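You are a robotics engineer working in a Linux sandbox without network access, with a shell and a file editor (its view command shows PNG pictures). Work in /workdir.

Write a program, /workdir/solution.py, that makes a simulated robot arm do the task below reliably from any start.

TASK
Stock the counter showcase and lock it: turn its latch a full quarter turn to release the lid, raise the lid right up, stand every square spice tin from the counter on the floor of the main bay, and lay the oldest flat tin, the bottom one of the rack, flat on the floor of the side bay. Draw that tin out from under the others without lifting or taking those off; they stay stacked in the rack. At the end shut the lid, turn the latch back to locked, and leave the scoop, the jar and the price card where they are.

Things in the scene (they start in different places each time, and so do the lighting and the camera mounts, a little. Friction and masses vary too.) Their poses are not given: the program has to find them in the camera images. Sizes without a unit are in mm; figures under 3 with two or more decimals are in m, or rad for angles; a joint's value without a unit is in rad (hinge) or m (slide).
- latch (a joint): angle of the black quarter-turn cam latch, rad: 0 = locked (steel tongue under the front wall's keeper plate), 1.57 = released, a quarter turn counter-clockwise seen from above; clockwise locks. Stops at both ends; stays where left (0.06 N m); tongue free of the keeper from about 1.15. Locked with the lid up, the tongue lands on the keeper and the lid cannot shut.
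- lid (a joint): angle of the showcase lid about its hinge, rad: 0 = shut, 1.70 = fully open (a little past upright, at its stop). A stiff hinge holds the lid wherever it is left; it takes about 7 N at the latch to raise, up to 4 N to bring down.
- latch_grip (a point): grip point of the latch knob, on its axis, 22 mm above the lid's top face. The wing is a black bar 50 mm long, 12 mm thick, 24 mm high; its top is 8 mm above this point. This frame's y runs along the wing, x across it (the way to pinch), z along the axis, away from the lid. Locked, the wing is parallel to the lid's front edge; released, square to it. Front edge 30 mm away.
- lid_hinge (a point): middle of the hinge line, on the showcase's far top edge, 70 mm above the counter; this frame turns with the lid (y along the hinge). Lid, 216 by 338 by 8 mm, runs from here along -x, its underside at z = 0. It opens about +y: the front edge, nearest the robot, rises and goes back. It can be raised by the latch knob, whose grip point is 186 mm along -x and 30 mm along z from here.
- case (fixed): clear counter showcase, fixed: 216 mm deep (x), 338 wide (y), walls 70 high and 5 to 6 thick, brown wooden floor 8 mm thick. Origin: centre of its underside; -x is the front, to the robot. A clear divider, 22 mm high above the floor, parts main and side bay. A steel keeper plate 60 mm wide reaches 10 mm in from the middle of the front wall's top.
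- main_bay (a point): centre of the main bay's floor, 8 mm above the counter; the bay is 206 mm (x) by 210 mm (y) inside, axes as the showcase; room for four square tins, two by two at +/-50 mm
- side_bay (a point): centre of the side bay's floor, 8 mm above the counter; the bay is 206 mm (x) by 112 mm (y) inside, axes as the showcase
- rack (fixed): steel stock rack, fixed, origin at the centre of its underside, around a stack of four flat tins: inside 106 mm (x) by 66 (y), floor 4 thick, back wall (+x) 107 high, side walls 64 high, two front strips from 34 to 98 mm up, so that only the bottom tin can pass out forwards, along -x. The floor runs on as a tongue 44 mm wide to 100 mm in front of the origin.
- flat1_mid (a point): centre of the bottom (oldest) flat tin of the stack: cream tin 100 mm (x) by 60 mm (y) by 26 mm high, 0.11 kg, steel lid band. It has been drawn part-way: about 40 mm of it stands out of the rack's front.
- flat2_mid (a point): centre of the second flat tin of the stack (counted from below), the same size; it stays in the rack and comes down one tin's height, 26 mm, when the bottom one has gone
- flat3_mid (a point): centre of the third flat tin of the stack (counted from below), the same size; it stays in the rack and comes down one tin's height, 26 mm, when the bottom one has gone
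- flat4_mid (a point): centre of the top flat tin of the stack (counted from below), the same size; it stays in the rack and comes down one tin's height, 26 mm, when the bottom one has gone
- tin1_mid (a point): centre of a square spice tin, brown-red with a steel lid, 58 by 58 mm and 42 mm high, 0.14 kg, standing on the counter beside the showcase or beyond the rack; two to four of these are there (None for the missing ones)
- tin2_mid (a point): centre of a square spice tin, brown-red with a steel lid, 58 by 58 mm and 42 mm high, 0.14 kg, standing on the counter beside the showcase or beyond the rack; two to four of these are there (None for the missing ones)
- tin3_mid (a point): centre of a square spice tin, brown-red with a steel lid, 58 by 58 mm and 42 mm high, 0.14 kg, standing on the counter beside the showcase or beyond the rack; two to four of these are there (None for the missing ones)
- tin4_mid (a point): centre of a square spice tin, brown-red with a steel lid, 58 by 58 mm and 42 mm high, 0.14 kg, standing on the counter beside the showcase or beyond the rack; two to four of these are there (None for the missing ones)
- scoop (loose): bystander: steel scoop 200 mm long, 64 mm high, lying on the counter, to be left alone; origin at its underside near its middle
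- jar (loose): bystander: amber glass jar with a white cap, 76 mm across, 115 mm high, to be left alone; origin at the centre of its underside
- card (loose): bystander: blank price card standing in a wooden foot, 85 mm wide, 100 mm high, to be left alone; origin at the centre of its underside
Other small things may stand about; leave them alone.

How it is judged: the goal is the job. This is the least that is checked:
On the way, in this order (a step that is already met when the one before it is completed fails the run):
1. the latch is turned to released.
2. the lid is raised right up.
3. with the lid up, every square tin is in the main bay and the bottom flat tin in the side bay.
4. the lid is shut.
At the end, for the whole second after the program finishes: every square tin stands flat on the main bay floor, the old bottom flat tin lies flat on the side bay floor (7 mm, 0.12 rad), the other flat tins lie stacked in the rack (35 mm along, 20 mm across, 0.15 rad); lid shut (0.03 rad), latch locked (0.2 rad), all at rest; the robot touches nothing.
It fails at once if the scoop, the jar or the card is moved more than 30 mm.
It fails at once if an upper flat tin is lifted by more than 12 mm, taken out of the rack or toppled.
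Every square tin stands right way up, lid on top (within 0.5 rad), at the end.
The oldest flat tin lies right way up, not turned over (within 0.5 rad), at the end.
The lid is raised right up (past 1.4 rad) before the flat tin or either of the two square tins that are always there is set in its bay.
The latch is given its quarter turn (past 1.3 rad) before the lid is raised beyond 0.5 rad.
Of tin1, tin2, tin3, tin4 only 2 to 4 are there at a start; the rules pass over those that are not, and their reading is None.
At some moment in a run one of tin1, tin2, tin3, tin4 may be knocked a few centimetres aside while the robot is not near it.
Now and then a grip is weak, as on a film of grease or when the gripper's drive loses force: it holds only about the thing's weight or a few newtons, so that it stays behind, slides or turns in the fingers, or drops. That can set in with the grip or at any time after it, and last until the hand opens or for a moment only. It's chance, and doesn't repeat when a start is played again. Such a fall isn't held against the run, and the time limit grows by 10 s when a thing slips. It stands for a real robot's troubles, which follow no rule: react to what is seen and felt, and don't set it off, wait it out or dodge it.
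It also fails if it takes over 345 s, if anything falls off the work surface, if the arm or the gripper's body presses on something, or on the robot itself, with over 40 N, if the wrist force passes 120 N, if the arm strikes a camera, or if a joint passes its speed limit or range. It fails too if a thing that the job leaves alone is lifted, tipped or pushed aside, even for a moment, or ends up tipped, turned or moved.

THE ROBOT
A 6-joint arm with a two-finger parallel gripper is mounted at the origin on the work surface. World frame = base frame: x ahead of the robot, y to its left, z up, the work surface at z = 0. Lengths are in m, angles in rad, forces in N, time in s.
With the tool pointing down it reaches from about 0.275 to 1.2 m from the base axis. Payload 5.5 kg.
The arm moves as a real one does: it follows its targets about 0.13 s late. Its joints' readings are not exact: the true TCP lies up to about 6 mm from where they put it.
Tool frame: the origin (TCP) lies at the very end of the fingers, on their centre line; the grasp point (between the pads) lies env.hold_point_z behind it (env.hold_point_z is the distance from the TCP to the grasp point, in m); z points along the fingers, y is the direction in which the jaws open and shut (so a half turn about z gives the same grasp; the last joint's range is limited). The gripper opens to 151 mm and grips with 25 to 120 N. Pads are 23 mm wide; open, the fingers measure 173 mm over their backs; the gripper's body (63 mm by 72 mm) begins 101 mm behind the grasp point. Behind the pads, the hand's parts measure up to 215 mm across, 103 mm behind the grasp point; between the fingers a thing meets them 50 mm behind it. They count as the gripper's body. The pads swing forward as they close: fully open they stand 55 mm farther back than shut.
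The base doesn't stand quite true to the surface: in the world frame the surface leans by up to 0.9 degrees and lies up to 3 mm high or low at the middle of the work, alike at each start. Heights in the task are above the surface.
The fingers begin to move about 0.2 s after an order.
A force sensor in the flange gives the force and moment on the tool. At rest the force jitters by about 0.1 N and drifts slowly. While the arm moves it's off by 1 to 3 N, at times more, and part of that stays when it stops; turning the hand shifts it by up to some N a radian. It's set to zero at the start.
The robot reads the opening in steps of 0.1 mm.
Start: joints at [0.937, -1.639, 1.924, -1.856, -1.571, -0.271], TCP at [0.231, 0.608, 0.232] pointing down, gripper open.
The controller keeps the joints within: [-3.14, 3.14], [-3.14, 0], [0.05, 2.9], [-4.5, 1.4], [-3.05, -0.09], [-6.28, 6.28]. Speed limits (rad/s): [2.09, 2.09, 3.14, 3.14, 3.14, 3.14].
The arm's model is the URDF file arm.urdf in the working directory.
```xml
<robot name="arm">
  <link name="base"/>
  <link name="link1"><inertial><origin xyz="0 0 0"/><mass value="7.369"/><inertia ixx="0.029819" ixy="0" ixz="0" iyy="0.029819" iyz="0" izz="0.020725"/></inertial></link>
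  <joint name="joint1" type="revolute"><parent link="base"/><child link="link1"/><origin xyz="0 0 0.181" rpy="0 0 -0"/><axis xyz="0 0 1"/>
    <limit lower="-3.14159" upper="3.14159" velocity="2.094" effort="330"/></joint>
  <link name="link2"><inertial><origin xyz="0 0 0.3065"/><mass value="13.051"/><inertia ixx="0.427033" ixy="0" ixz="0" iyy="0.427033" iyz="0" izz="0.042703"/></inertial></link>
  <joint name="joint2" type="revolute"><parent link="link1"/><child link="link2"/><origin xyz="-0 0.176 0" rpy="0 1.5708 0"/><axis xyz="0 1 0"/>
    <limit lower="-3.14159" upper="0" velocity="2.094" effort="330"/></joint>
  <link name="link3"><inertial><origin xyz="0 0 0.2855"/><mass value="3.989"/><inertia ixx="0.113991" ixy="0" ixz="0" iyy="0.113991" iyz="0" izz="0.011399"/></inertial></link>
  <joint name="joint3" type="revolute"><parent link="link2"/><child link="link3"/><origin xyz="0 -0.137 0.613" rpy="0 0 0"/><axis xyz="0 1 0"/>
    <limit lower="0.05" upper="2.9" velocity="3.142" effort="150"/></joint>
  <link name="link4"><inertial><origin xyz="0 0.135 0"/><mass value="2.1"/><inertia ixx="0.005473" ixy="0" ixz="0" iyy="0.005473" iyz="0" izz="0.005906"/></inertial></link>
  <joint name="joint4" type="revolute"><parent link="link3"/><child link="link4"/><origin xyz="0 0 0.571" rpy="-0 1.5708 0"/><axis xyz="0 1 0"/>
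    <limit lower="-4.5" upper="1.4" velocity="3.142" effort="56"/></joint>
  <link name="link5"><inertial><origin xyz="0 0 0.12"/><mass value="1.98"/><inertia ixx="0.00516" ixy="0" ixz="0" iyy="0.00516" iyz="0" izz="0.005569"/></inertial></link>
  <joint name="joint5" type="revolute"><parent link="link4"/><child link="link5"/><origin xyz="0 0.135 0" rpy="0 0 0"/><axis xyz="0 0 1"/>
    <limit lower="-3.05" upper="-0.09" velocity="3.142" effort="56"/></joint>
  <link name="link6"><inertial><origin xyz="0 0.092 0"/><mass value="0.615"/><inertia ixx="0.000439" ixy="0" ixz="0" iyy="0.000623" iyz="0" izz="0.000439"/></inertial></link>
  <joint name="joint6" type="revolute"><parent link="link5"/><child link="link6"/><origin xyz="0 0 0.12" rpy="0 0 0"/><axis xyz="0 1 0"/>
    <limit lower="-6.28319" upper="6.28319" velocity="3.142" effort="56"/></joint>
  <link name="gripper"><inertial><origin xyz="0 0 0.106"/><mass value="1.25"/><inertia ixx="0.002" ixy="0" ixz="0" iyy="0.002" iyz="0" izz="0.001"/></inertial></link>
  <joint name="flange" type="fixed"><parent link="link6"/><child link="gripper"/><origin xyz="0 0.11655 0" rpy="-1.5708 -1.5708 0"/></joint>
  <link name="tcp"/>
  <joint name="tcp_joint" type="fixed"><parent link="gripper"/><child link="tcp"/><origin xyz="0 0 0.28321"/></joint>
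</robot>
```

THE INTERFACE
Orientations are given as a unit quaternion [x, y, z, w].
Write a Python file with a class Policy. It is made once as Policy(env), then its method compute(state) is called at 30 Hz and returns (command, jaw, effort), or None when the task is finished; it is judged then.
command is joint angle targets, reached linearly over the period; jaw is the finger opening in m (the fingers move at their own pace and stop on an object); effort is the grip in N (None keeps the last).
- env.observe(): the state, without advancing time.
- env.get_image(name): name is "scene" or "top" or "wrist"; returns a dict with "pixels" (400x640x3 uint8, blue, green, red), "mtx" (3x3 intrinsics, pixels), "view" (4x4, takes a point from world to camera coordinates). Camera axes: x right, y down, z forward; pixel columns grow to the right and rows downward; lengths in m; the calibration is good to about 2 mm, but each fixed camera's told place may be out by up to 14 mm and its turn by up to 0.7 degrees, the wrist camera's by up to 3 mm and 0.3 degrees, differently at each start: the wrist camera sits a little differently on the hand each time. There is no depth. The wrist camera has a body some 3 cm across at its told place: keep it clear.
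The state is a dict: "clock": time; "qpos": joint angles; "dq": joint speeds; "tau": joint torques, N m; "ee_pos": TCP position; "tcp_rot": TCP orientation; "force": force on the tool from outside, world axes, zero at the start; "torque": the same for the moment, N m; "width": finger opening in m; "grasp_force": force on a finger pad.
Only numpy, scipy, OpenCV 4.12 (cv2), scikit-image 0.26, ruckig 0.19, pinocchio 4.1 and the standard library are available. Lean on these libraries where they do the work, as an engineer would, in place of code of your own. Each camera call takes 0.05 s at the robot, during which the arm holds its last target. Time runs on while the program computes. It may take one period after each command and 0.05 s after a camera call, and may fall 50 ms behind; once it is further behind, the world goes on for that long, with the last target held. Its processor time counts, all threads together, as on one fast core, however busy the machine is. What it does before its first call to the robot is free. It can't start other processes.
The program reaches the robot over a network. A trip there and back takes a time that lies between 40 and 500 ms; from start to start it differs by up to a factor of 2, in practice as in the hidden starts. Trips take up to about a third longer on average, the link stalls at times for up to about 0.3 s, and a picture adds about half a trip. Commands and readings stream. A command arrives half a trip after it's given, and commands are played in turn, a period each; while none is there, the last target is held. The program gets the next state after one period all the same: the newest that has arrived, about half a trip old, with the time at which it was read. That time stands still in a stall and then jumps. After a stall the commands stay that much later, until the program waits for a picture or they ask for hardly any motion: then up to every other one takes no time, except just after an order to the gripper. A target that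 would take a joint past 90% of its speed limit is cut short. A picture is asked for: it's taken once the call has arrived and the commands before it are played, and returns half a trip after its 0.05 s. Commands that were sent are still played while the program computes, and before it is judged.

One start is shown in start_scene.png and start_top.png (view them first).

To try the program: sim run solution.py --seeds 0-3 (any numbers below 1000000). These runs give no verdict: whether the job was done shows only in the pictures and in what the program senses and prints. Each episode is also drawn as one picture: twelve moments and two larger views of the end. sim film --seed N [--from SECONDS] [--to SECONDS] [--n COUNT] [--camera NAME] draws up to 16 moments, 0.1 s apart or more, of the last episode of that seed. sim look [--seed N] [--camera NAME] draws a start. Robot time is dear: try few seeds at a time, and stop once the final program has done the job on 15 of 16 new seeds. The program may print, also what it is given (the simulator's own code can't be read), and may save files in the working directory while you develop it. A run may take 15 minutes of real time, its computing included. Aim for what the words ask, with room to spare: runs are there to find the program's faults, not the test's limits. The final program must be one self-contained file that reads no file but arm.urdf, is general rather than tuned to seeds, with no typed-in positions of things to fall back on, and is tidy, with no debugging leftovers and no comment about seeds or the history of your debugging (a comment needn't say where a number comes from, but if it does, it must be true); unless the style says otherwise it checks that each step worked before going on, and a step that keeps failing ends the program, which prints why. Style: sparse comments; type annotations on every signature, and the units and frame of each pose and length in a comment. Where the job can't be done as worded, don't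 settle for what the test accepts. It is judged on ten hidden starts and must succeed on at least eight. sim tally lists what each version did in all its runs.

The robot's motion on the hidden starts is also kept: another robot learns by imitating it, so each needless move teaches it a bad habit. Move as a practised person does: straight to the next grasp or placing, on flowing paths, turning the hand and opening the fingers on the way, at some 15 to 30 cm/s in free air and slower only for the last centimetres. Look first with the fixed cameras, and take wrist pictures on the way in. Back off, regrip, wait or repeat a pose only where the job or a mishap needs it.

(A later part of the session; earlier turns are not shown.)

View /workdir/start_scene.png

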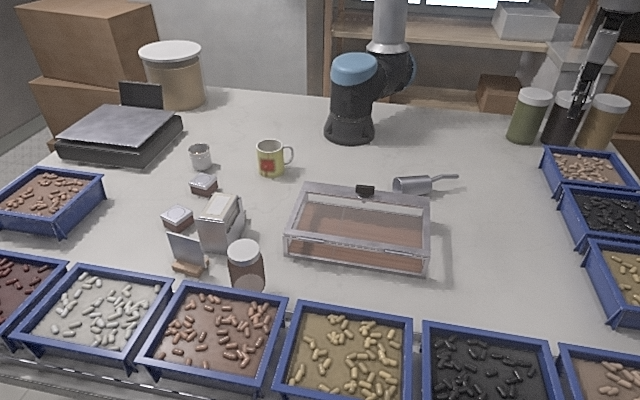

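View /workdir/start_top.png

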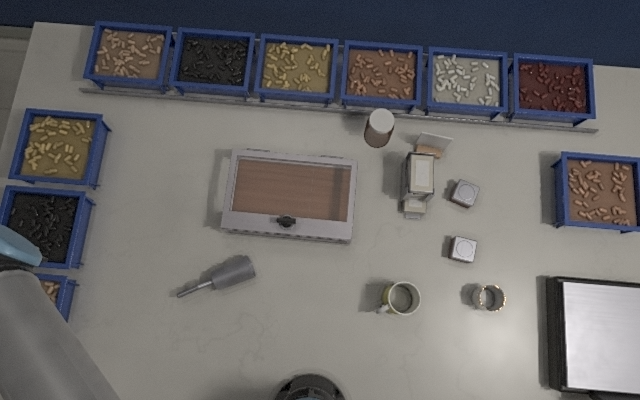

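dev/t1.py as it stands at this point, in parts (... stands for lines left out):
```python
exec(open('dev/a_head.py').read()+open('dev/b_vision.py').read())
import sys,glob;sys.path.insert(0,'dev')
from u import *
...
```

```bash
cd /workdir; python3 - <<'E'
s=open('dev/b_vision.py').read()
s=s.replace('''ANY, DARKER, REDDER = (0, 0, 0), (-1, 0, 0), (0, 1, 0)
LESS_RED, YELLOWER, LESS_YELLOW = (0, -1, 0), (0, 0, 2), (0, 0, -2)
''','''ANY, DARKER, ONTO_WOOD = (0, 0, 0), (-1, 0, 0), (0, 1, 0)
ONTO_RED, ONTO_CREAM, ONTO_LABEL = (-.4, 1, -.3), (.7, -.4, .7), (.5, 0, -2)
''')
open('dev/b_vision.py','w').write(s)
s=open('dev/c_things.py').read()
s=s[:s.index('def face_frames')].replace('REDDER','ONTO_WOOD')
s=s.replace("SQUARE, FLAT = np.array([.058, .058, .042]), np.array([.100, .060, .026])  # m; a tin's origin is its centre\nRACK_FLOOR, RACK_FRONT = .004, -.056  # m, rack frame","RACK_FLOOR, RACK_FRONT, TOP_TIN = .004, -.056, .095  # m, rack frame; the last is the top tin's centre")
a=s.index('def hand_parts');b=s.index('def calibrate_wrist')
s=s[:a]+'''def hand_parts(width: float) -> list[Array]:
    """Convex parts of the hand at an opening (m), each as a closed outline on its near and its far side (m, hand frame)."""
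    y, z = width / 2, pad_setback(width)
    outlines = ((.012, [(y, z), (y + .011, z), (y + .011, z + .037), (y, z + .037)]),
                (.012, [(y, z + .037), (y + .011, z + .037), (y + .024, z + .055), (y, z + .07)]),
                (.014, [(y + .004, z + .043), (y + .017, z + .043), (.02, .13), (.004, .125)]),
                (.021, [(y + .019, z + .056), (y + .032, z + .061), (.036, .155), (.014, .14)]),
                (.031, [(0, .148), (.036, .148), (.036, .175), (0, .175)]))
    return [np.array([[(x, side * v, w) for v, w in outline + outline[:1]] for x in (-half, half)])
            for half, outline in outlines for side in (1, -1)]


'''+s[b:]
a=s.index('def fit_open_case');b=s.index('def read_latch')
s=s[:a]+'''def fit_open_case(view: View, case: Array) -> Array:
    """The open showcase's pose as seen from here; the arm's errors differ a little from place to place."""
    edges = FLOOR_EDGES[seen_through(FLOOR_EDGES, apply(np.linalg.inv(case), view.eye), WALL, -.092, .098, .158)]
    p = fit(view, lambda p: moved(case @ pose(p[:3], p[3]), edges), (.001, .001, .002, .002), (4, 2))
    return case @ pose((p[0], p[1], 0), p[3])


def read_lid(view: View, case: Array) -> float:
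    """The lid's angle."""
    def score(angle: float) -> float:
        lid = lid_pose(case, angle)
        return view.support(moved(lid, LID_EDGES)) + .3 * max(view.support(wing_edges(lid, a)) for a in (0, RELEASED))

    rough = max(np.arange(0, LID_UP + .02, .015), key=score)
    return float(rough + fit(view, lambda p: moved(lid_pose(case, rough + p[0]), LID_EDGES), [.02], (3, 2))[0])


'''+s[b:]
s+='''def facing(view: View, face: Array) -> float:
    """Cosine between the z axis of a face's pose and the way to the camera."""
    way = view.eye - face[:3, 3]
    return float(face[:3, 2] @ way / np.linalg.norm(way))


def patch(x: float, y: float) -> Array:
    """Points spread over +/-x by +/-y (m) of a frame's xy plane."""
    return np.array([(a * x, b * y, 0) for a in np.linspace(-1, 1, 5) for b in np.linspace(-1, 1, 5)])


def ramp(value: float, zero: float, one: float) -> float:
    return float(np.clip((value - zero) / (one - zero), 0, 1))


class Kind:
    """A kind of tin. A tin's frame lies at its centre, with z towards its lid."""

    def __init__(self, name: str, size: Sequence[float], band: float, lid: Array, paint: Sequence[float],
                 likeness: Callable[[bool, float, float], float]) -> None:
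        """Size and depth of the steel band in m; lid edges about the lid's centre; paint is the body's cue."""
        self.name, self.size, self.likeness = name, np.array(size), likeness
        x, y, z = self.size / 2
        faces = [(pose((0, 0, z)), x, y)]
        faces += [(pose(yaw=k * np.pi / 2) @ pose(((x, y)[k % 2] - .0005, 0, -band / 2), np.pi / 2, 0, np.pi / 2),
                   (y, x)[k % 2] - .001, z - band / 2) for k in range(4)]
        faces += [(pose((0, 0, -z), roll=np.pi), x - .001, y - .001)]
        self.faces = [face for face, _, _ in faces]  # poses in the tin's frame, z outwards, the lid first
        self.outlines = [moved(face, rectangle(-a, a, b, 0, .015, paint) if k else lid)
                         for k, (face, a, b) in enumerate(faces)]
        self.patches = [apply(face, patch(.7 * a, .6 * b)) for face, a, b in faces]

    def edges(self, view: View, tin: Array) -> Array:
        """The edges (tin frame) that a tin at this pose shows to the camera."""
        return np.vstack([o for face, o in zip(self.faces, self.outlines) if facing(view, tin @ face) > .15])

    def score(self, view: View, tin: Array) -> float:
        """How much the picture looks like a tin at this pose, from 0 to 1."""
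        likes, weights = [0.], [1e-6]
        for k, face in enumerate(self.faces):
            if facing(view, tin @ face) > .15:
                _, red, yellow = view.tint(apply(tin, self.patches[k]))
                if np.isfinite(red):
                    likes.append(self.likeness(k == 0, red, yellow))
                    weights.append(facing(view, tin @ face))
        return float(np.average(likes, weights=weights)) * view.support(moved(tin, self.edges(view, tin)))

    def settle(self, view: View, tin: Array, reaches: Sequence[float], rise: float = .001, tilt: float = 1e-5) -> Array:
        """A tin's pose fitted to the picture; its level may be out by rise (m), its lean by tilt (rad)."""
        def shifted(p: Array) -> Array:
            return pose(tin[:3, 3] + p[:3], *p[3:]) @ pose(-tin[:3, 3]) @ tin

        edges = self.edges(view, tin)
        return shifted(fit(view, lambda p: moved(shifted(p), edges), (.005, .005, rise, .1, tilt, tilt), reaches))

    def underside(self, tin: Array) -> float:
        """How far (m) a tin at this pose reaches below its centre."""
        return float(np.abs(tin[2, :3]) @ self.size / 2)


SQUARE = Kind("square tin", (.058, .058, .042), .009, rectangle(-.029, .029, .029, 0, .012), ONTO_RED,
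              lambda lid, red, yellow: ramp(red, .16, .08) if lid else ramp(red, 0, .08) * ramp(red - 2 * yellow, -.03, .03))
FLAT = Kind("flat tin", (.100, .060, .026), .006,
            np.vstack([rectangle(-.0485, .0485, .0285, 0, .015, ONTO_CREAM), rectangle(-.035, .035, .018, 0, .01, ONTO_LABEL)]),
            ONTO_CREAM, lambda lid, red, yellow: ramp(red, .16, .08) * (1 if lid else ramp(yellow, -.02, .02)))

Sightings = list[tuple[float, Array]]  # scores and poses


def distance(a: Array, b: Array) -> float:
    """Level distance (m) between two poses."""
    return float(np.linalg.norm(a[:2, 3] - b[:2, 3]))


def apart(found: Sightings, gap: float) -> Sightings:
    """The best sightings that lie more than gap (m) from each other."""
    kept: Sightings = []
    for score, thing in sorted(found, key=lambda f: -f[0]):
        if all(np.linalg.norm(thing[:3, 3] - other[:3, 3]) > gap for _, other in kept):
            kept.append((score, thing))
    return kept


def ground_under(case: Array, thing: Array) -> float:
    """World height (m) of the counter or the showcase's floor under a pose."""
    x, y, _ = apply(np.linalg.inv(case), thing[:3, 3])
    return float(apply(case, (x, y, FLOOR if abs(x) < .108 and abs(y) < .169 else 0))[2])


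def rested(kind: Kind, case: Array, tin: Array) -> Array:
    """A tin's pose moved up or down onto the counter or the showcase's floor."""
    return pose((0, 0, ground_under(case, tin) + kind.underside(tin) - tin[2, 3])) @ tin


def outlined(view: View, kind: Kind, ground: Array, half: Sequence[float], rest: Array, count: int) -> list[Array]:
    """Likely poses of tins turned as rest on a frame's xy plane, within +/-half (m) of its origin."""
    x, y, z = np.abs(rest[:3, :3]) @ kind.size
    yaws = np.radians(np.arange(-45, 45, 10) if abs(x - y) < MM else np.arange(-90, 90, 9))
    tops = find_rectangles(view, ground @ pose((0, 0, z)), half, (x, y), yaws, .0025, count)
    return [top @ pose((0, 0, -z / 2)) @ rest for top in tops]


def find_upright(view: View, kind: Kind, case: Array, ground: Array, half: Sequence[float], count: int) -> Sightings:
    """Tins standing lid up within +/-half (m) of the origin of ground."""
    tins = [kind.settle(view, rested(kind, case, t), (4, 2)) for t in outlined(view, kind, ground, half, np.eye(4), count)]
    return apart([(kind.score(view, tin), tin) for tin in tins], .04)


def find_fallen(view: View, kind: Kind, case: Array, ground: Array, half: Sequence[float]) -> Sightings:
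    """Tins lying any way up, leaning or on top of something, within +/-half (m) of the origin of ground."""
    found, loose = [], []
    for level, rest in product((0, .035), (np.eye(4), pose(roll=np.pi / 2))):
        for guess in outlined(view, kind, ground @ pose((0, 0, level)), half, rest, 6):
            for tin in (guess, guess @ pose(roll=np.pi)):
                loose.append((kind.score(view, tin), tin))
                if level == 0:
                    tin = kind.settle(view, rested(kind, case, tin), (5, 3, 2))
                    found.append((kind.score(view, tin), tin))
    for _, guess in apart(loose + found, .012)[:6]:
        for lean in (pose(), pose(pitch=.45), pose(pitch=-.45), pose(roll=.45), pose(roll=-.45)):
            tin = kind.settle(view, kind.settle(view, guess @ lean, (9, 6, 4), .015, .2), (4, 3, 2), .01, .1)
            if tin[2, 3] > rested(kind, case, tin)[2, 3] - .008:
                found.append((kind.score(view, tin) - .05, tin))
    return apart(found, .04)


def hide_fixtures(view: View, case: Array) -> None:
    """Leave out the blue bins and the showcase."""
    view.clear[cv2.dilate((view.colour[..., 2] < -.22).astype(np.uint8), np.ones((9, 9), np.uint8)) > 0] = 0
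    view.hide(apply(case, corners((.23, .35, .08)) + (0, 0, .04)))


def find_rack(view: View, ground: Array, half: Sequence[float], step: float, count: int) -> Array:
    """Pose of the full rack, from its top tin, within +/-half (m) of a frame's origin on the counter."""
    tops = find_rectangles(view, ground @ pose((0, 0, TOP_TIN)) @ FLAT.faces[0], half, FLAT.size[:2],
                           np.radians(np.arange(-21, 22, 7)), step, count)
    tins = [FLAT.settle(view, top @ np.linalg.inv(FLAT.faces[0]), (3, 2)) for top in tops]
    found = apart([(view.support(moved(tin, FLAT.outlines[0])), tin) for tin in tins], .04)
    if not found or found[0][0] < .3:
        raise Failure("the rack is not to be seen")
    return found[0][1] @ pose((0, 0, -TOP_TIN))


def survey_squares(top: View, scene: View, case: Array) -> list[Array]:
    """Rough poses of the square tins beside the showcase: a square in the top picture, with red sides in both."""
    drift = centre_on_knob(scene, case, .05)[:3, 3] - case[:3, 3]  # m, world: the two cameras' disagreement

    def side_redness(view: View, tin: Array, shifts: Sequence[Any]) -> float:
        side = max(range(1, 5), key=lambda k: facing(view, tin @ SQUARE.faces[k]))
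        return max(np.nan_to_num(view.tint(apply(tin, SQUARE.patches[side]) + shift)[1]) for shift in shifts)

    found = []
    for lid in find_rectangles(top, pose(case[:3, 3] + (0, 0, SQUARE.size[2])), (.165, .6), SQUARE.size[:2],
                               np.radians(np.arange(-45, 45, 7.5)), .003, 30):
        tin = SQUARE.settle(top, lid @ np.linalg.inv(SQUARE.faces[0]), (2, 1.5))
        above = side_redness(top, tin, [0])
        if above > .012 and (np.abs(top.tint(apply(tin, SQUARE.patches[0]))[1:]) < (.08, .16)).all():
            aside = side_redness(scene, tin, drift + patch(.015, .015))
            found.append((top.support(moved(tin, SQUARE.edges(top, tin))) + 2 * min(above, .1) + 1.5 * min(aside, .2), tin))
    return [tin for score, tin in apart(found, .06)[:4] if score > .76]


def find_bottom_flat(view: View, rack: Array) -> tuple[float, Array]:
    """Score and pose of the flat tin on the rack's floor, however far it has been drawn."""
    def bare(tin: Array) -> Array:
        along = moved(np.linalg.inv(rack) @ tin, FLAT.outlines[0])[:, [0, 3]].max(1)
        return FLAT.outlines[0][along < RACK_FRONT - .004]

    def score(tin: Array) -> float:
        return view.support(moved(tin, bare(tin)))

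    level = RACK_FLOOR + FLAT.size[2] / 2
    tin = max((rack @ pose((x, y, level)) for x in np.arange(-.13, -.028, .002) for y in (-.003, 0, .003)), key=score)
    edges = bare(tin)
    p = fit(view, lambda p: moved(tin @ pose(p[:3], p[3]), edges), (.003, .003, .001, .01), (3, 2))
    return score(tin @ pose(p[:3], p[3])), tin @ pose(p[:3], p[3])


def find_held_flat(view: View, pads: Array, tin: Array) -> Array:
    """Pose of a flat tin that was gripped at pose tin, and may have drooped about the y axis of pads or slid."""
    def slipped(droop: float, slide: float) -> Array:
        return pads @ pose(pitch=droop) @ pose((slide, 0, 0)) @ np.linalg.inv(pads) @ tin

    best = max((slipped(*p) for p in product(np.arange(0, 1.6, .1), np.arange(-.002, .021, .002))),
               key=lambda held: FLAT.score(view, held))
    unmoved = max(FLAT.score(view, slipped(0, slide)) for slide in (-.003, -.0015, 0, .0015, .003))
    return best if FLAT.score(view, best) > unmoved + .08 else tin

'''
open('dev/c_things.py','w').write(s)

s=open('dev/d_arm.py').read()
s=s.replace("view.hide(apply(hand, part))","view.hide(apply(hand, part.reshape(-1, 3)))")
s=s.replace('''            if halt():
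''','''            if halt():
                self.halted = self.measured()
''').replace('''        self.hand = self.measured()  # pose last ordered
''','''        self.hand = self.halted = self.measured()  # pose last ordered; pose at the last halt's cause
''')
a=s.index('    def holds(')
s=s[:a]+'''    def holds(self, width: float) -> bool:
        return abs(self.state["width"] - width) < .0045 and self.state["grasp_force"] > 0

    def grip(self, width: float) -> Steps:
        """Close on a thing of a width (m); whether it is held."""
        self.jaw = max(width - .012, 0)
        yield from self.wait(1, lambda: (self.holds(width) and self.state["grasp_force"] > .5 * GRIP)
                             or self.state["width"] < width - .007)
        return self.holds(width)

    def release(self, opening: float) -> Steps:
        """Open to a width (m)."""
        self.jaw, start = opening, self.state["width"]
        yield from self.wait(1.5, lambda: self.state["width"] > min(start + .002, opening - .001))

'''
s=s.replace('self.joints, self.jaw, self.effort = np.array(self.state["qpos"]), self.state["width"], 25.','self.joints, self.jaw = np.array(self.state["qpos"]), self.state["width"]')
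s=s.replace("ACCELERATION = .9  # m/s^2\n","ACCELERATION = .9  # m/s^2\nGRIP = 25.  # N, light, so that a thing slides in the pads before the wrist is overloaded\n")
open('dev/d_arm.py','w').write(s)
E
sed -i 's/v.hide(apply(v.hand,p))/v.hide(apply(v.hand,p.reshape(-1,3)))/' dev/lib.py; sed -i "s/'stocked', len(s.stocked)/[(t.kind.name[0],(s.local(t.pose)*1e3).round().tolist(),t.tries) for t in s.tins], 'lid %.3f latch %.2f'%(s.lid,s.latch)/" dev/z_debug.py
cat > dev/e_task.py <<'E'

# ---------------------------------------------------------------- room for the hand

Box = tuple[Array, Sequence[float]]  # pose of the centre, size in m

# Centres and sizes (m, case frame) of the counter, floor, walls, keeper, divider and raised lid.
CASE_BOXES = [((0, 0, -.05), (3, 3, .1)), ((0, 0, 0), (.216, .338, 2 * FLOOR)),
              ((-.1055, 0, 0), (.005, .338, 2 * WALL)), ((.1055, 0, 0), (.005, .338, 2 * WALL)),
              ((0, -.166, 0), (.216, .006, 2 * WALL)), ((0, .166, 0), (.216, .006, 2 * WALL)),
              ((-.098, 0, 0), (.01, .06, 2 * WALL)), ((0, -.049, 0), (.206, .004, .06)),
              ((.14, 0, .18), (.064, .338, .22))]


def hand_points(width: float) -> Array:
    """Points (m, hand frame) on the hand at an opening (m), with its wrist and camera."""
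    outlines = np.array(hand_parts(width))
    along = np.linspace(outlines[:, :, :-1], outlines[:, :, 1:], 7, endpoint=False)
    upper = [corners((.07, .08, .1)) + (0, 0, .23), corners((.04, .04, .04)) + (-.097, -.021, .223)]
    return np.vstack([np.linspace(along[:, :, 0], along[:, :, 1], 3).reshape(-1, 3), *upper])


def clearance(points: Array, boxes: Sequence[Box]) -> float:
    """Least distance (m) from points (m, world) to boxes; negative inside one."""
    out = np.array([np.abs((points - frame[:3, 3]) @ frame[:3, :3]) - np.divide(size, 2) for frame, size in boxes])
    return float((np.linalg.norm(np.maximum(out, 0), axis=2) + np.minimum(out.max(2), 0)).min())


def lifted(frame: Array, height: float) -> Array:
    """A pose raised by a height (m) along the world's z."""
    return pose((0, 0, height)) @ frame


@dataclass(eq=False)
class Tin:
    kind: Kind
    pose: Array
    seen: bool = False  # by the wrist camera, at some time
    astray: bool = False  # it has fallen, so its pose is only a guess
    tries: int = 0


@dataclass
class Grasp:
    hand: Array  # pose of the hand frame
    width: float  # m, of the tin between the pads
    opening: float  # m, on the way in
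    room: float  # m, clearance


def plan_grasp(tin: Tin, boxes: Sequence[Box]) -> Grasp | None:
    """The grasp from above that has room and needs the least turn of the hand."""
    options = []
    height = 2 * tin.kind.underside(tin.pose)
    for axis, sign in product(range(3), (1, -1)):
        across, width = sign * tin.pose[:3, axis], float(tin.kind.size[axis])
        yaw = float(np.arctan2(-across[0], across[1]))
        if abs(across[2]) > .72 or abs(yaw) > 1.75:
            continue
        frame = pose(tin.pose[:3, 3], yaw, 0, np.arcsin(across[2]))
        for depth, margin, shift in product((.12, -.12), (.026, .012), (0, -.012, .012)):
            cost = (.002 * abs(yaw) + .01 * abs(across[2]) + .003 * (depth < 0) + .003 * (margin < .02)
                    + .2 * abs(shift) + .1 * abs(width - .059))
            hand = frame @ pose((shift, 0, -depth * min(height, .05) - pad_setback(width)))
            options.append((cost, Grasp(hand, width, width + margin, 0)))
    best, merit = None, -1.
    for cost, grasp in sorted(options, key=lambda option: option[0]):
        if ENOUGH_ROOM - cost < merit:
            break
        points = np.vstack([hand_points(grasp.opening), hand_points(grasp.width)])
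        grasp.room = clearance(apply(grasp.hand, points), boxes)
        if grasp.room > -.001 and min(2 * grasp.room, ENOUGH_ROOM) - cost > merit:
            best, merit = grasp, min(2 * grasp.room, ENOUGH_ROOM) - cost
    return best


def plan_placing(kind: Kind, held: Array, width: float, spots: Sequence[Array],
                 boxes: Sequence[Box]) -> tuple[Array, Array] | None:
    """Hand pose, and pose of the tin at rest, for the first spot (a pose on a floor) that has room.

    Held is the tin's pose in the hand frame. What tilt the hand cannot take out, the tin loses on being let go.
    """
    tilt = float(np.arctan2(held[0, 2], held[2, 2]))
    hand_shape = hand_points(width + RELEASE_GAP)
    rim = np.linspace(corners(kind.size)[[1, 3, 7, 5]], corners(kind.size)[[3, 7, 5, 1]], 16).reshape(-1, 3) * (1, 1, 0)
    lengthwise = abs(held[1, 0]) < .7
    yaws = (0, np.pi / 2, -np.pi / 2) if kind is SQUARE else (0,) if lengthwise else (np.pi / 2, -np.pi / 2)
    half_length, half_height = kind.size[0 if lengthwise else 1] / 2, kind.size[2] / 2
    for yaw, limit, spot in product(yaws, (.45, .15) if abs(tilt) > .15 else (.15,), spots):
        pitch = float(np.clip(-tilt, -limit, limit))
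        left = tilt + pitch
        ahead = np.sign(left) * half_length * (1 - np.cos(left)) + half_height * np.sin(left)
        turned = pose(pitch=pitch) @ pose(-held[:3, 3])
        hand = spot @ pose(yaw=yaw) @ pose((ahead, 0, kind.underside(turned @ held) + DROP)) @ turned
        rest = spot @ pose((0, 0, half_height))
        if clearance(np.vstack([apply(hand, hand_shape), apply(rest, rim)]), boxes) > .002:
            return hand, rest
    return None


# ---------------------------------------------------------------- the job

TRIES, TIN_TRIES = 5, 9
WING, KNOB_OPENING = .011, .036  # m
ENOUGH_ROOM, RELEASE_GAP, DROP = .016, .007, .002  # m
LOOK_HEIGHT, CARRY_HEIGHT = .135, .092  # m above the counter: of the TCP, of a carried tin's underside
RACK_LEAN = -.14  # rad, keeps the finger links off the stack
CREDIBLE = .42  # score
# Places (m, case frame), set towards the low divider so that the knuckles clear the side walls.
SLOTS = [MAIN_BAY + (x, y) for x in (-.043, .043) for y in (.029, -.054)]
FLAT_SLOT = SIDE_BAY + (0, .007)


class Policy:
    def __init__(self, env: Any) -> None:
        self.arm = Arm(env)
        self.case = self.rack = np.eye(4)
        self.lid, self.latch = 0., 0.  # rad
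        self.tins: list[Tin] = []
        self.steps = self.job()

    def compute(self, state: dict[str, Any]) -> tuple[Array, float, float] | None:
        self.arm.state = state
        try:
            next(self.steps)
        except StopIteration:
            return None
        except Failure as reason:
            print(f"Stopped: {reason}.")
            return None
        return self.arm.joints, self.arm.jaw, GRIP

    def job(self) -> Steps:
        top, scene = self.arm.fixed_view("top"), self.arm.fixed_view("scene")
        self.case = find_case(top)
        hide_fixtures(top, self.case)
        self.rack = find_rack(top, pose(self.case[:3, 3] + (.05, 0, 0)), (.13, .48), .003, 10)
        self.tins = [Tin(SQUARE, tin) for tin in survey_squares(top, scene, self.case)]
        if not self.tins:
            raise Failure("no square tin is to be seen")
        self.tins.append(Tin(FLAT, self.rack @ pose((-.043, 0, RACK_FLOOR + FLAT.size[2] / 2))))
        yield from self.open_case()
        yield from self.stock()
        yield from self.shut_case()
        print("Done: the showcase is stocked and locked.")

    # -- places and ways

    def local(self, frame: Array) -> Array:
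        """Position (m, case frame) of a pose."""
        return apply(np.linalg.inv(self.case), frame[:3, 3])

    def at_height(self, frame: Array, height: float) -> Array:
        """A pose moved to a height (m) above the counter."""
        return lifted(frame, height - self.local(frame)[2])

    def obstacles(self, but: Tin | None) -> list[Box]:
        boxes = [(self.case @ pose(centre), size) for centre, size in CASE_BOXES]
        boxes += [(self.rack, (.112, .072, .216))]
        return boxes + [(tin.pose, tin.kind.size) for tin in self.tins if tin is not but and not tin.astray]

    def route(self, start: Array, goal: Array, carrying: bool) -> list[Via]:
        """Vias between two raised hand poses that lead round the open lid and, with a load, round the rack."""
        a, b = self.local(start), self.local(goal)
        gates = [(y, .05) for y in (-.235, .235)]  # m, case frame: at this y, keep x below that
        if carrying:
            x, y, _ = self.local(self.rack @ pose((RACK_FRONT, 0, 0)))
            gates += [(y + side, x - .055) for side in (-.045, .045)]
        vias = []
        for y, x in sorted(gates, key=lambda gate: abs(gate[0] - a[1])):
            share = (y - a[1]) / (b[1] - a[1] + 1e-9)
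            if 0 < share < 1 and a[0] + share * (b[0] - a[0]) > x:
                between = coordinates(start) + share * (coordinates(goal) - coordinates(start))
                between[:3] = apply(self.case, (x, y, a[2] + share * (b[2] - a[2])))
                vias.append(Via(nudge(between), round=.07))
        return vias

    def travel(self, goal: Array, opening: float) -> Steps:
        """Take the empty hand clear of where it is and to a pose, opening it to a width (m) on the way."""
        hand, vias = self.arm.hand, []
        x, y, z = self.local(hand)
        if x > HINGE[0] and abs(y) < .17 and z > .2:
            hand = self.case @ pose((.135, .15 * self.local(goal)[1], .32), 0, .55)
            vias = [Via(hand, round=.04, jaw=opening)]
        elif z < LOOK_HEIGHT - .02:
            hand = self.at_height(hand, LOOK_HEIGHT)
            vias = [Via(hand, jaw=opening), *self.route(hand, goal, False)]
        else:
            self.arm.jaw = opening
            vias = self.route(hand, goal, False)
        yield from self.arm.move(*vias, Via(goal))

    # -- lid and latch

    def on_knob(self, lid: float, latch: float) -> Array:
        """Hand pose that pinches the wing. The hand leans less than the lid does: the wing swivels in the pads."""
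        swivel = pose((0, 0, .0015), latch - RELEASED, -.58 * lid)
        return lid_pose(self.case, lid) @ pose(KNOB) @ swivel @ pose((0, 0, -.0105))

    def work_knob(self, lid: float, latch: float, way: Sequence[Via]) -> Steps:
        """Pinch the knob, swing the lid and turn the latch to these angles, let go and read both angles."""
        def lost() -> bool:
            return not self.arm.holds(WING)

        self.arm.jaw = KNOB_OPENING
        grip = self.on_knob(self.lid, self.latch)
        yield from self.arm.move(*way, Via(grip @ pose((0, 0, .04)), round=.02), Via(grip, NEAR))
        held = yield from self.arm.grip(WING)
        if held and self.latch < RELEASED - .1:
            held = yield from self.arm.move(Via(self.on_knob(self.lid, RELEASED)), halt=lost)
        if held:
            angles = np.linspace(self.lid, lid, int(abs(lid - self.lid) / .1) + 2)[1:]
            arc = [Via(self.on_knob(a, RELEASED), .22 if abs(a - lid) > .05 else .07) for a in angles]
            held = yield from self.arm.move(*arc, halt=lost)
        if held and latch < RELEASED:
            yield from self.arm.move(Via(self.on_knob(lid, latch)), halt=lost)
        yield from self.arm.release(KNOB_OPENING)
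        yield from self.arm.move(Via(self.arm.hand @ pose((0, 0, .065))))
        view, _ = self.arm.look()
        self.lid = max(read_lid(view, self.case), 0)
        self.latch = read_latch(view, lid_pose(self.case, self.lid))

    def open_case(self) -> Steps:
        self.arm.jaw = .06
        yield from self.arm.move(Via(self.on_knob(0, 0) @ pose((-.022, 0, .115))))
        view, _ = self.arm.look()
        self.case, score = fit_shut_case(view, self.case)
        if score < .4:
            raise Failure("the wrist camera cannot make out the showcase")
        self.latch = read_latch(view, lid_pose(self.case, 0))
        for _ in range(TRIES):
            yield from self.work_knob(LID_UP + .005, RELEASED, [])
            if self.lid > LID_UP - .12:
                return
        raise Failure("the lid cannot be raised")

    def shut_case(self) -> Steps:
        way = [Via(self.case @ pose((.07, 0, .34), 0, .45), round=.07)]
        self.latch = RELEASED
        for _ in range(TRIES):
            yield from self.work_knob(-.012, 0, way)
            if self.lid < .035 and self.latch < .12:
                return
            way = []
        raise Failure("the lid cannot be shut and locked")

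    # -- keeping track of the tins

    def in_place(self, tin: Tin) -> bool:
        centre, half = (MAIN_BAY, MAIN_HALF) if tin.kind is SQUARE else (SIDE_BAY, SIDE_HALF)
        here = np.linalg.inv(self.case) @ tin.pose
        return bool(not tin.astray and here[2, 2] > np.cos(.12) and (np.abs(here[:2, 3] - centre) < half - .02).all()
                    and abs(here[2, 3] - FLOOR - tin.kind.size[2] / 2) < .01)

    def spot(self, view: View, kind: Kind, centre: Array, half: Sequence[float], wanted: Tin | None = None,
             fallen: bool = False) -> list[Tin]:
        """Update the tins of a kind that are seen within +/-half (m) of a pose, and list them."""
        for middle, size in CASE_BOXES[2:7]:
            view.hide(apply(self.case, corners((*size[:2], .007)) + (*middle[:2], WALL - .003)))
        ground = self.case @ pose((*self.local(centre)[:2], FLOOR / 2))
        found = (find_fallen(view, kind, self.case, ground, half) if fallen else
                 find_upright(view, kind, self.case, ground, half, 8 if kind is SQUARE else 3))
        found = [(score, tin) for score, tin in found if score > CREDIBLE and distance(tin, self.rack) > .05]
        known, seen = [tin for tin in self.tins if tin.kind is kind], []
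        others = [tin for tin in known if tin is not wanted and not tin.astray]
        for tin, reach in [(t, .015) for t in others] + [(wanted, .3)] * bool(wanted) + [(t, .08) for t in others]:
            near = [k for k, (_, sight) in enumerate(found) if distance(sight, tin.pose) < reach]
            if near and tin not in seen:
                best = min(near, key=lambda k: -found[k][0] if tin.astray else distance(found[k][1], tin.pose))
                tin.pose, tin.seen, tin.astray = found.pop(best)[1], True, False
                seen.append(tin)
        if kind is SQUARE and not fallen and not any(tin.astray for tin in known):
            extra = [Tin(SQUARE, t, True) for score, t in found if score > .58 and abs(self.local(t)[1]) > .2]
            self.tins += extra[:4 - len(known)]
        return seen

    def viewpoint(self, thing: Array, high: bool) -> Array:
        """Hand pose from which the wrist camera sees a place."""
        x, y, _ = self.local(thing) + ((.035, 0, 0) if high else (-.012, 0, 0))
        beside_lid = abs(y) < .26
        yaw = 0 if high or beside_lid else wrap(heading(thing), np.pi / 2) - heading(self.case)
        return self.case @ pose((min(x, .05) if beside_lid else x, y, LOOK_HEIGHT + .035 * high), yaw)

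    def locate(self, tin: Tin) -> Steps:
        """Go above a tin and find it; if it is not where it was, look around there."""
        if not tin.astray:
            yield from self.travel(self.viewpoint(tin.pose, False), .084)
            if tin in self.spot(self.arm.look()[0], tin.kind, tin.pose, (.1, .1), tin):
                return True
        guess = tin.pose[:3, 3].copy()
        for x, y in ((0, 0), (0, -.1), (0, .1), (-.1, 0), (.08, 0), (0, -.24), (0, .24))[:7 if tin.seen else 1]:
            place = pose(guess + (x, y, 0))
            yield from self.travel(self.viewpoint(place, True), .1)
            if tin in self.spot(self.arm.look()[0], tin.kind, place, (.11, .13), tin, fallen=True):
                return True
        if tin.seen or sum(t.kind is SQUARE for t in self.tins) <= 2:
            raise Failure(f"a {tin.kind.name} is not to be found")
        self.tins.remove(tin)
        return False

    def check_bays(self) -> Steps:
        """On the way up to the lid, see whether every tin is in its place."""
        yield from self.travel(self.case @ pose((.04, 0, .21)), .05)
        view, _ = self.arm.look()
        seen = (self.spot(view, SQUARE, self.case @ pose((*MAIN_BAY, 0)), MAIN_HALF - .015)
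                + self.spot(view, FLAT, self.case @ pose((*SIDE_BAY, 0)), (.065, .035)))
        for tin in self.tins:
            tin.astray = tin not in seen
        return all(map(self.in_place, self.tins))

    def next_tin(self) -> Tin | None:
        """A tin gone astray, else one that crowds the bay, else the square ones by nearness, then the flat one."""
        waiting = [tin for tin in self.tins if not self.in_place(tin)]
        stocked = [tin for tin in self.tins if tin.kind is SQUARE and tin not in waiting]
        gaps = np.array([[np.abs(self.local(t.pose)[:2] - s).max() for s in SLOTS] for t in stocked]).reshape(-1, 4)
        if not any(t.astray for t in waiting) and (gaps > .074).all(0).sum() < sum(t.kind is SQUARE for t in waiting):
            for tin, gap in zip(stocked, gaps.min(1)):
                if gap > .008 and tin.tries < 4 and plan_grasp(tin, self.obstacles(tin)):
                    return tin
        return min(waiting, default=None, key=lambda t: (
            not t.astray, t.kind is FLAT, abs(self.local(t.pose)[1]) > .22, self.local(t.pose)[1] < 0, self.local(t.pose)[0]))

    # -- moving the tins

    def stock(self) -> Steps:
        while True:
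            tin = self.next_tin()
            if tin is None:
                if (yield from self.check_bays()):
                    return
                continue
            tin.tries += 1
            if tin.tries > TIN_TRIES:
                raise Failure(f"a {tin.kind.name} cannot be got into its bay")
            crowding = self.in_place(tin)
            if tin.kind is FLAT and (yield from self.draw(tin)):
                continue
            if not (yield from self.locate(tin)) or (self.in_place(tin) and not crowding):
                continue
            if tin.pose[2, 2] < np.cos(.9):
                yield from self.set_right(tin)
                continue
            grasp = self.grasp_for(tin)
            if (yield from self.pick(tin, grasp)):
                yield from self.shelve(tin, grasp, [])

    def grasp_for(self, tin: Tin) -> Grasp:
        grasp = plan_grasp(tin, self.obstacles(tin))
        if grasp is None:
            raise Failure(f"the fingers have no room to take a {tin.kind.name}")
        return grasp

    def pick(self, tin: Tin, grasp: Grasp) -> Steps:
        """Come down on a tin and close; whether it is held."""
        self.arm.jaw = grasp.opening
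        tight = grasp.room < .007
        rise = min(.035 + distance(self.arm.hand, grasp.hand) + .06 * (abs(self.local(tin.pose)[1]) < .27), .11)
        vias = [Via(grasp.hand @ pose((0, 0, rise)), round=.03), Via(grasp.hand, SLOW if tight else NEAR)]
        if (yield from self.arm.move(*vias, touch=self.arm.pushed(15))) and (yield from self.arm.grip(grasp.width)):
            return True
        yield from self.arm.release(grasp.opening)
        tin.astray = True
        return False

    def haul(self, tin: Tin, grasp: Grasp, *vias: Via) -> Steps:
        """Follow vias with a tin in the hand; False if it is lost or runs into something."""
        held = np.linalg.inv(self.arm.hand) @ tin.pose
        done = yield from self.arm.move(*vias, halt=lambda: not self.arm.holds(grasp.width), touch=self.arm.pushed(25))
        done = done and self.arm.holds(grasp.width)
        tin.pose = (self.arm.hand if done else self.arm.measured()) @ held
        if not done:
            yield from self.let_go(tin, grasp)
        return done

    def let_go(self, tin: Tin, grasp: Grasp) -> Steps:
        tin.astray = True
        if self.arm.state["width"] > grasp.width - .007:
            yield from self.arm.release(grasp.width + RELEASE_GAP)

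    def above(self, tin: Tin, hand: Array, held: Array) -> Array:
        """A hand pose moved to where the tin it holds (held: its pose in the hand frame) clears the walls."""
        return lifted(hand, CARRY_HEIGHT + tin.kind.underside(hand @ held) - self.local(hand @ held)[2])

    def set_down(self, tin: Tin, grasp: Grasp, hand: Array, rest: Array, *vias: Via) -> Steps:
        """Lower a held tin until the hand is at a pose or the tin lands, and let go; it should then lie at rest."""
        if not (yield from self.lower(grasp, hand, *vias)):
            tin.pose = self.arm.measured()
            yield from self.let_go(tin, grasp)
            return
        yield from self.arm.release(grasp.width + RELEASE_GAP)
        tin.pose = rest

    def lower(self, grasp: Grasp, hand: Array, *vias: Via) -> Steps:
        yield from self.arm.move(*vias, Via(lifted(hand, .016), .2, .008), Via(hand, SLOW),
                                 halt=lambda: not self.arm.holds(grasp.width), touch=self.arm.pushed(20))
        return self.arm.holds(grasp.width) and np.linalg.norm(self.arm.hand[:3, 3] - hand[:3, 3]) < .015

    def placing(self, tin: Tin, grasp: Grasp, held: Array) -> tuple[Array, Array] | None:
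        """Hand pose and the tin's pose at rest, for a free place in its bay."""
        if tin.kind is SQUARE:
            spots = SLOTS, [MAIN_BAY + p for p in product(np.linspace(-.068, .068, 9), np.linspace(.068, -.064, 9))]
        else:
            spots = [FLAT_SLOT], [FLAT_SLOT + p for p in product((0, .03, -.03), (0, .003, -.003, -.007))]
        plans = (plan_placing(tin.kind, held, grasp.width, [self.case @ pose((*xy, FLOOR)) for xy in choice],
                              self.obstacles(tin)) for choice in spots)
        return next((plan for plan in plans if plan), None)

    def shelve(self, tin: Tin, grasp: Grasp, first: Sequence[Via]) -> Steps:
        """Carry a gripped tin, by way of the first vias, to its bay and set it down."""
        held = np.linalg.inv(self.arm.hand) @ tin.pose
        top = self.above(tin, first[-1].hand if first else self.arm.hand, held)
        vias, plan = [*first, Via(top, round=.045)], self.placing(tin, grasp, held)
        if plan and tin.kind is SQUARE:
            goal = self.above(tin, plan[0], held)
            vias += [*self.route(top, goal, True), Via(goal)]
        if not (yield from self.haul(tin, grasp, *vias)):
            return
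        view, hand = self.arm.look()
        if tin.kind is FLAT:
            pads = hand @ pose((0, 0, pad_setback(grasp.width) + .008))
            held = np.linalg.inv(hand) @ find_held_flat(view, pads, hand @ held)
        elif plan:
            view.hide(apply(hand @ held, corners(SQUARE.size + .004)))
            self.case = fit_open_case(view, self.case)
            if any(self.in_place(other) for other in self.tins):
                tin.astray = True
                self.spot(view, SQUARE, self.case @ pose((*MAIN_BAY, 0)), MAIN_HALF - .015)
                tin.astray = False
        plan = self.placing(tin, grasp, held)
        if plan is None:
            yield from self.put_aside(tin, grasp, held, 0)
        else:
            yield from self.set_down(tin, grasp, *plan, *self.cross(tin, plan[0], held))

    def cross(self, tin: Tin, hand: Array, held: Array) -> list[Via]:
        """Vias that take a held tin from where it is to above a hand pose."""
        if distance(self.arm.hand, hand) < .004:
            return []
        start, goal = self.above(tin, self.arm.hand, held), self.above(tin, hand, held)
        rise = [Via(start, round=.03)] if start[2, 3] > self.arm.hand[2, 3] + .01 else []
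        return [*rise, *self.route(start, goal, True), Via(goal, round=.02)]

    def draw(self, tin: Tin) -> Steps:
        """If the flat tin lies on the rack's floor, draw it out and shelve it; False if it lies elsewhere."""
        x, y, _ = apply(np.linalg.inv(self.rack), tin.pose[:3, 3])
        if tin.seen and not (x > -.2 and abs(y) < .03):
            return False
        opening = FLAT.size[1] + .026
        yield from self.travel(self.rack @ pose((-.075, 0, .145), pitch=RACK_LEAN), opening)
        view, _ = self.arm.look()
        if not tin.seen:
            self.rack = find_rack(view, self.case @ pose((*self.local(self.rack)[:2], 0)), (.04, .04), .002, 3)
        score, found = find_bottom_flat(view, self.rack)
        if score < CREDIBLE:
            if not tin.seen:
                raise Failure("the bottom flat tin is not to be seen")
            return False
        tin.pose, tin.seen, tin.astray = found, True, False
        along = apply(np.linalg.inv(self.rack), found[:3, 3])[0]
        pads = found @ pose((min(0, RACK_FRONT - .021 - along), 0, -.003), pitch=RACK_LEAN)
        grasp = Grasp(pads @ pose((0, 0, -pad_setback(FLAT.size[1]))), FLAT.size[1], opening, ENOUGH_ROOM)
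        if (yield from self.pick(tin, grasp)):
            out = self.rack @ pose((min(0, RACK_FRONT - .072 - along), 0, .001)) @ np.linalg.inv(self.rack)
            yield from self.shelve(tin, grasp, [Via(out @ grasp.hand, .11, .008)])
        return True

    # -- tins that have fallen over

    def spare_spot(self, tin: Tin) -> Array:
        """A pose on the counter left of the showcase, as far from the other tins as may be."""
        spots = [self.case @ pose((x, y, 0)) for x in (-.01, -.06, .04) for y in (.3, .39)]
        return max(spots, key=lambda s: min([.16] + [distance(s, t.pose) for t in self.tins if t is not tin]))

    def put_aside(self, tin: Tin, grasp: Grasp, held: Array, turn: float) -> Steps:
        """Put a held tin on the spare spot, turned about the upright by up to turn (rad)."""
        yaw = np.clip(heading(self.arm.hand) + turn, -1.7, 1.7)
        turned = pose(yaw=yaw) @ pose(-held[:3, 3])
        hand = lifted(pose(self.spare_spot(tin)[:3, 3]) @ turned, tin.kind.underside(turned @ held) + DROP)
        yield from self.set_down(tin, grasp, hand, hand @ held, *self.cross(tin, hand, held))
        tin.astray = True

    def set_right(self, tin: Tin) -> Steps:
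        """Bring a tin to the spare spot with its lid down or towards the robot, then roll it by a quarter turn."""
        lid = tin.pose[:3, 2]
        if lid[2] > -.7:
            yaw = float(np.arctan2(-lid[1], -lid[0]))
        else:
            yaw = wrap(heading(tin.pose) + np.pi / 2, np.pi / 2 if tin.kind is SQUARE else np.pi)
        if abs(yaw) > .4 or distance(tin.pose, self.spare_spot(tin)) > .05:
            grasp = self.grasp_for(tin)
            if (yield from self.pick(tin, grasp)):
                yield from self.put_aside(tin, grasp, np.linalg.inv(grasp.hand) @ tin.pose, -yaw)
            return
        width = float(tin.kind.size[np.abs(pose(yaw=yaw)[:3, 1] @ tin.pose[:3, :3]).argmax()])
        before, after = (pose(tin.pose[:3, 3], yaw, pitch) @ pose((0, 0, -.004 - pad_setback(width))) for pitch in (-.4, .95))
        grasp = Grasp(before, width, width + .022, ENOUGH_ROOM)
        if (yield from self.pick(tin, grasp)):
            rolled = after @ np.linalg.inv(before) @ tin.pose
            after = lifted(after, rested(tin.kind, self.case, rolled)[2, 3] - rolled[2, 3] + DROP)
            yield from self.set_down(tin, grasp, after, rolled, Via(lifted(before, .035), round=.02),
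                                     Via(lifted(after, .03), round=.01))
            yield from self.arm.release(grasp.opening)
            tin.astray = True
E
cat > dev/t5.py <<'E'
exec(open('dev/lib.py').read());r=Run()
c=r.pics[-1]['case'];np.set_printoptions(precision=3)
def sh(f): return [(round(s,2),coordinates(t)) for s,t in f[:4]]
for i,xy in ((5,(.575,.417)),(7,(.456,-.38)),(9,(.596,-.374)),(8,(.55,.16)),(14,(.55,.16))):
    v=r.view(i);t=time.time();print(i,sh(find_upright(v,SQUARE,c,pose((*xy,0)),(.1,.1),8)),round(time.time()-t,2))
    t=time.time();print('  ',sh(find_fallen(v,SQUARE,c,pose((*xy,0)),(.11,.13))),round(time.time()-t,2))
v=r.view(14);print(sh(find_upright(v,FLAT,c,pose((.53,0,0)),(.06,.04),3)),sh(find_fallen(v,FLAT,c,pose((.53,0,0)),(.11,.13))))
v=r.view(11);rack=find_rack(v,pose((.62,-.21,0)),(.04,.04),.002,3);print(coordinates(rack),sh([find_bottom_flat(v,rack)]));tin=find_bottom_flat(v,rack)[1]
held=np.linalg.inv(pose((.5408,-.2196,.0098),.06,-.14))@tin
for i in (12,13):
    v=r.view(i);t=time.time();h=find_held_flat(v,v.hand@pose((0,0,.014)),v.hand@held);print(coordinates(h),FLAT.score(v,h),FLAT.score(v,v.hand@held),time.time()-t)
o=draw(r.pics[13],v,moved(h,FLAT.edges(v,h)))
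for i in (4,15):
    v=r.view(i);t=time.time();a=read_lid(v,c);print(a,read_latch(v,lid_pose(c,a)),time.time()-t)
boxes=[(pose(a),b) for a,b in CASE_BOXES]
for dy in (.003,.005,.007,.009,.011):
    H=pose((0,-.107+dy,FLOOR+.013+DROP))@np.linalg.inv(held);print(dy,clearance(apply(H,hand_points(.067)),boxes))
L=[pickle.load(open(f,'rb'))[0] for f in sorted(glob.glob('data/p[12]*'))]
for d in L:
    v=View(d['top'],d['top']['view']);c=find_case(v);sv=View(d['scene'],d['scene']['view']);hide_fixtures(v,c)
    print(coordinates(find_rack(v,pose(c[:3,3]+(.05,0,0)),(.13,.48),.003,10))[:4],[(p[:2,3]*100).round().tolist() for p in survey_squares(v,sv,c)])
cv2.imwrite('m.png',o)
E
python3 dev/t5.py
```

View /workdir/m.png

```text
5 [(0.73, array([ 0.577,  0.417,  0.023, -0.183,  0.   , -0.   ])), (0.3, array([ 0.528,  0.431,  0.023, -0.458, -0.   ,  0.   ])), (0.21, array([ 0.631,  0.372,  0.023, -0.201, -0.   , -0.   ])), (0.21, array([ 0.571,  0.359,  0.023, -0.185,  0.   ,  0.   ]))] 0.03
   [(0.74, array([ 0.578,  0.413,  0.032, -0.188, -0.225, -0.128])), (0.69, array([ 0.564,  0.41 ,  0.08 , -0.214, -0.526,  0.094])), (0.32, array([ 0.489,  0.295,  0.057, -0.755, -0.133, -0.364])), (0.32, array([ 0.573,  0.358,  0.029, -0.18 , -0.4  ,  0.   ]))] 0.45
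7 [(0.75, array([ 0.457, -0.38 ,  0.022, -0.096,  0.   , -0.   ])), (0.19, array([ 0.506, -0.391,  0.023, -0.39 ,  0.   ,  0.   ])), (0.17, array([ 0.534, -0.327,  0.022,  0.59 ,  0.   , -0.   ]))] 0.03
   [(0.75, array([ 0.457, -0.38 ,  0.022, -0.097,  0.   , -0.   ])), (0.46, array([ 0.508, -0.38 ,  0.055, -0.042, -0.288,  0.222])), (0.11, array([ 0.535, -0.317,  0.022, -0.155, -0.   ,  0.   ])), (0.0, array([ 0.445, -0.429,  0.031, -0.091, -0.   ,  1.571]))] 0.41
9 [(0.7, array([ 0.596, -0.373,  0.022, -0.119,  0.   , -0.   ])), (0.32, array([ 0.553, -0.313,  0.022, -0.313,  0.   , -0.   ])), (0.22, array([ 0.594, -0.431,  0.022, -0.131, -0.   ,  0.   ]))] 0.03
   [(0.7, array([ 0.596, -0.373,  0.021, -0.13 ,  0.   , -0.   ])), (0.47, array([ 0.548, -0.262,  0.073,  0.509, -0.372, -0.004])), (0.45, array([ 0.557, -0.244,  0.038, -0.499,  0.006,  0.464])), (0.43, array([ 0.578, -0.38 ,  0.06 ,  0.305, -0.239, -0.356]))] 0.43
8 [(0.75, array([ 0.592,  0.185,  0.031, -0.096, -0.   ,  0.   ])), (0.23, array([ 0.644,  0.241,  0.031, -0.094,  0.   ,  0.   ])), (0.17, array([ 0.495,  0.247,  0.031, -0.623,  0.   ,  0.   ])), (0.0, array([ 0.533,  0.182,  0.031, -0.097,  0.   ,  0.   ]))] 0.04
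   [(0.75, array([ 0.591,  0.185,  0.031, -0.097, -0.   ,  0.   ])), (0.51, array([ 0.572,  0.169,  0.065,  0.68 , -0.407, -0.096])), (0.24, array([ 0.609,  0.241,  0.028, -0.17 , -0.115, -0.032])), (0.18, array([ 0.495,  0.247,  0.031, -0.616, -0.   ,  0.   ]))] 0.44
14 [(0.8, array([ 0.587,  0.101,  0.031, -0.09 ,  0.   ,  0.   ])), (0.79, array([ 0.512,  0.192,  0.031, -0.047,  0.   ,  0.   ])), (0.68, array([ 0.591,  0.184,  0.031, -0.081, -0.   , -0.   ])), (0.34, array([ 0.473,  0.26 ,  0.031, -0.089, -0.   , -0.   ]))] 0.03
   [(0.86, array([ 0.512,  0.195,  0.03 , -0.035, -0.005,  0.169])), (0.85, array([ 0.591,  0.183,  0.035, -0.082, -0.046,  0.047])), (0.8, array([ 0.587,  0.101,  0.031, -0.091,  0.   ,  0.   ])), (0.44, array([ 0.558,  0.156,  0.039, -0.906,  0.   ,  1.571]))] 0.43
[(0.79, array([ 0.534,  0.002,  0.024, -0.091, -0.   , -0.   ]))] [(0.79, array([ 0.534,  0.002,  0.024, -0.091, -0.   , -0.   ])), (0.32, array([ 0.595,  0.08 ,  0.052, -1.568,  0.015,  0.358])), (0.2, array([ 0.594,  0.117,  0.023, -1.518,  0.   ,  0.   ])), (0.16, array([ 0.554,  0.098,  0.073, -0.07 , -0.263, -0.283]))]
[ 0.619 -0.216  0.     0.061 -0.     0.   ] [(0.76, array([ 0.578, -0.215,  0.017,  0.059, -0.   ,  0.   ]))]
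[ 0.504 -0.22   0.018  0.061  0.002  0.001] 0.5500990802232635 0.5500990802232635 0.07420730590820312
[ 0.531 -0.001  0.108 -0.09   0.002  0.001] 0.7127433710381228 0.7127433710381228 0.083251953125
1.6646827710759833 1.5380714033200027 0.05475807189941406
0.0013343948141573882 0.0 0.06949591636657715
0.003 0.0030736676345220833
0.005 0.004412430637991128
0.007 0.006012990951430993
0.009 0.004654541565860629
0.011 0.0026545415658606273
[ 0.62  -0.216 -0.     0.023] [[58.0, 41.0], [59.0, -37.0], [46.0, -38.0]]
[ 0.62  -0.219 -0.    -0.125] [[59.0, 41.0], [47.0, 42.0], [46.0, -36.0], [59.0, -39.0]]
[ 0.59  -0.225 -0.    -0.092] [[57.0, 40.0], [56.0, -38.0], [45.0, -37.0], [53.0, -22.0]]
[ 0.585 -0.208 -0.    -0.019] [[56.0, -34.0], [45.0, -35.0], [44.0, 43.0], [55.0, 42.0]]
[ 0.591 -0.235 -0.    -0.08 ] [[46.0, -38.0], [45.0, 41.0], [53.0, -23.0]]
[ 0.583 -0.228 -0.    -0.11 ] [[45.0, 40.0], [45.0, -36.0], [59.0, -39.0], [58.0, 39.0]]
[ 0.596 -0.218 -0.     0.049] [[43.0, 39.0], [44.0, -38.0], [59.0, -38.0]]
[ 0.616 -0.239 -0.    -0.051] [[58.0, 40.0], [44.0, 39.0], [59.0, -39.0], [43.0, -39.0]]
[ 0.618 -0.227 -0.    -0.056] [[44.0, 41.0], [58.0, 39.0], [55.0, -23.0]]
[ 0.622 -0.21  -0.     0.096] [[46.0, 42.0], [61.0, -39.0], [58.0, 42.0]]
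[ 0.599 -0.231 -0.     0.092] [[58.0, -37.0], [56.0, 39.0]]
[ 0.575 -0.214 -0.    -0.07 ] [[58.0, -39.0], [56.0, 39.0], [43.0, -37.0]]
[ 0.595 -0.224 -0.    -0.083] [[58.0, -38.0], [43.0, -35.0], [56.0, 42.0], [46.0, 40.0]]
```

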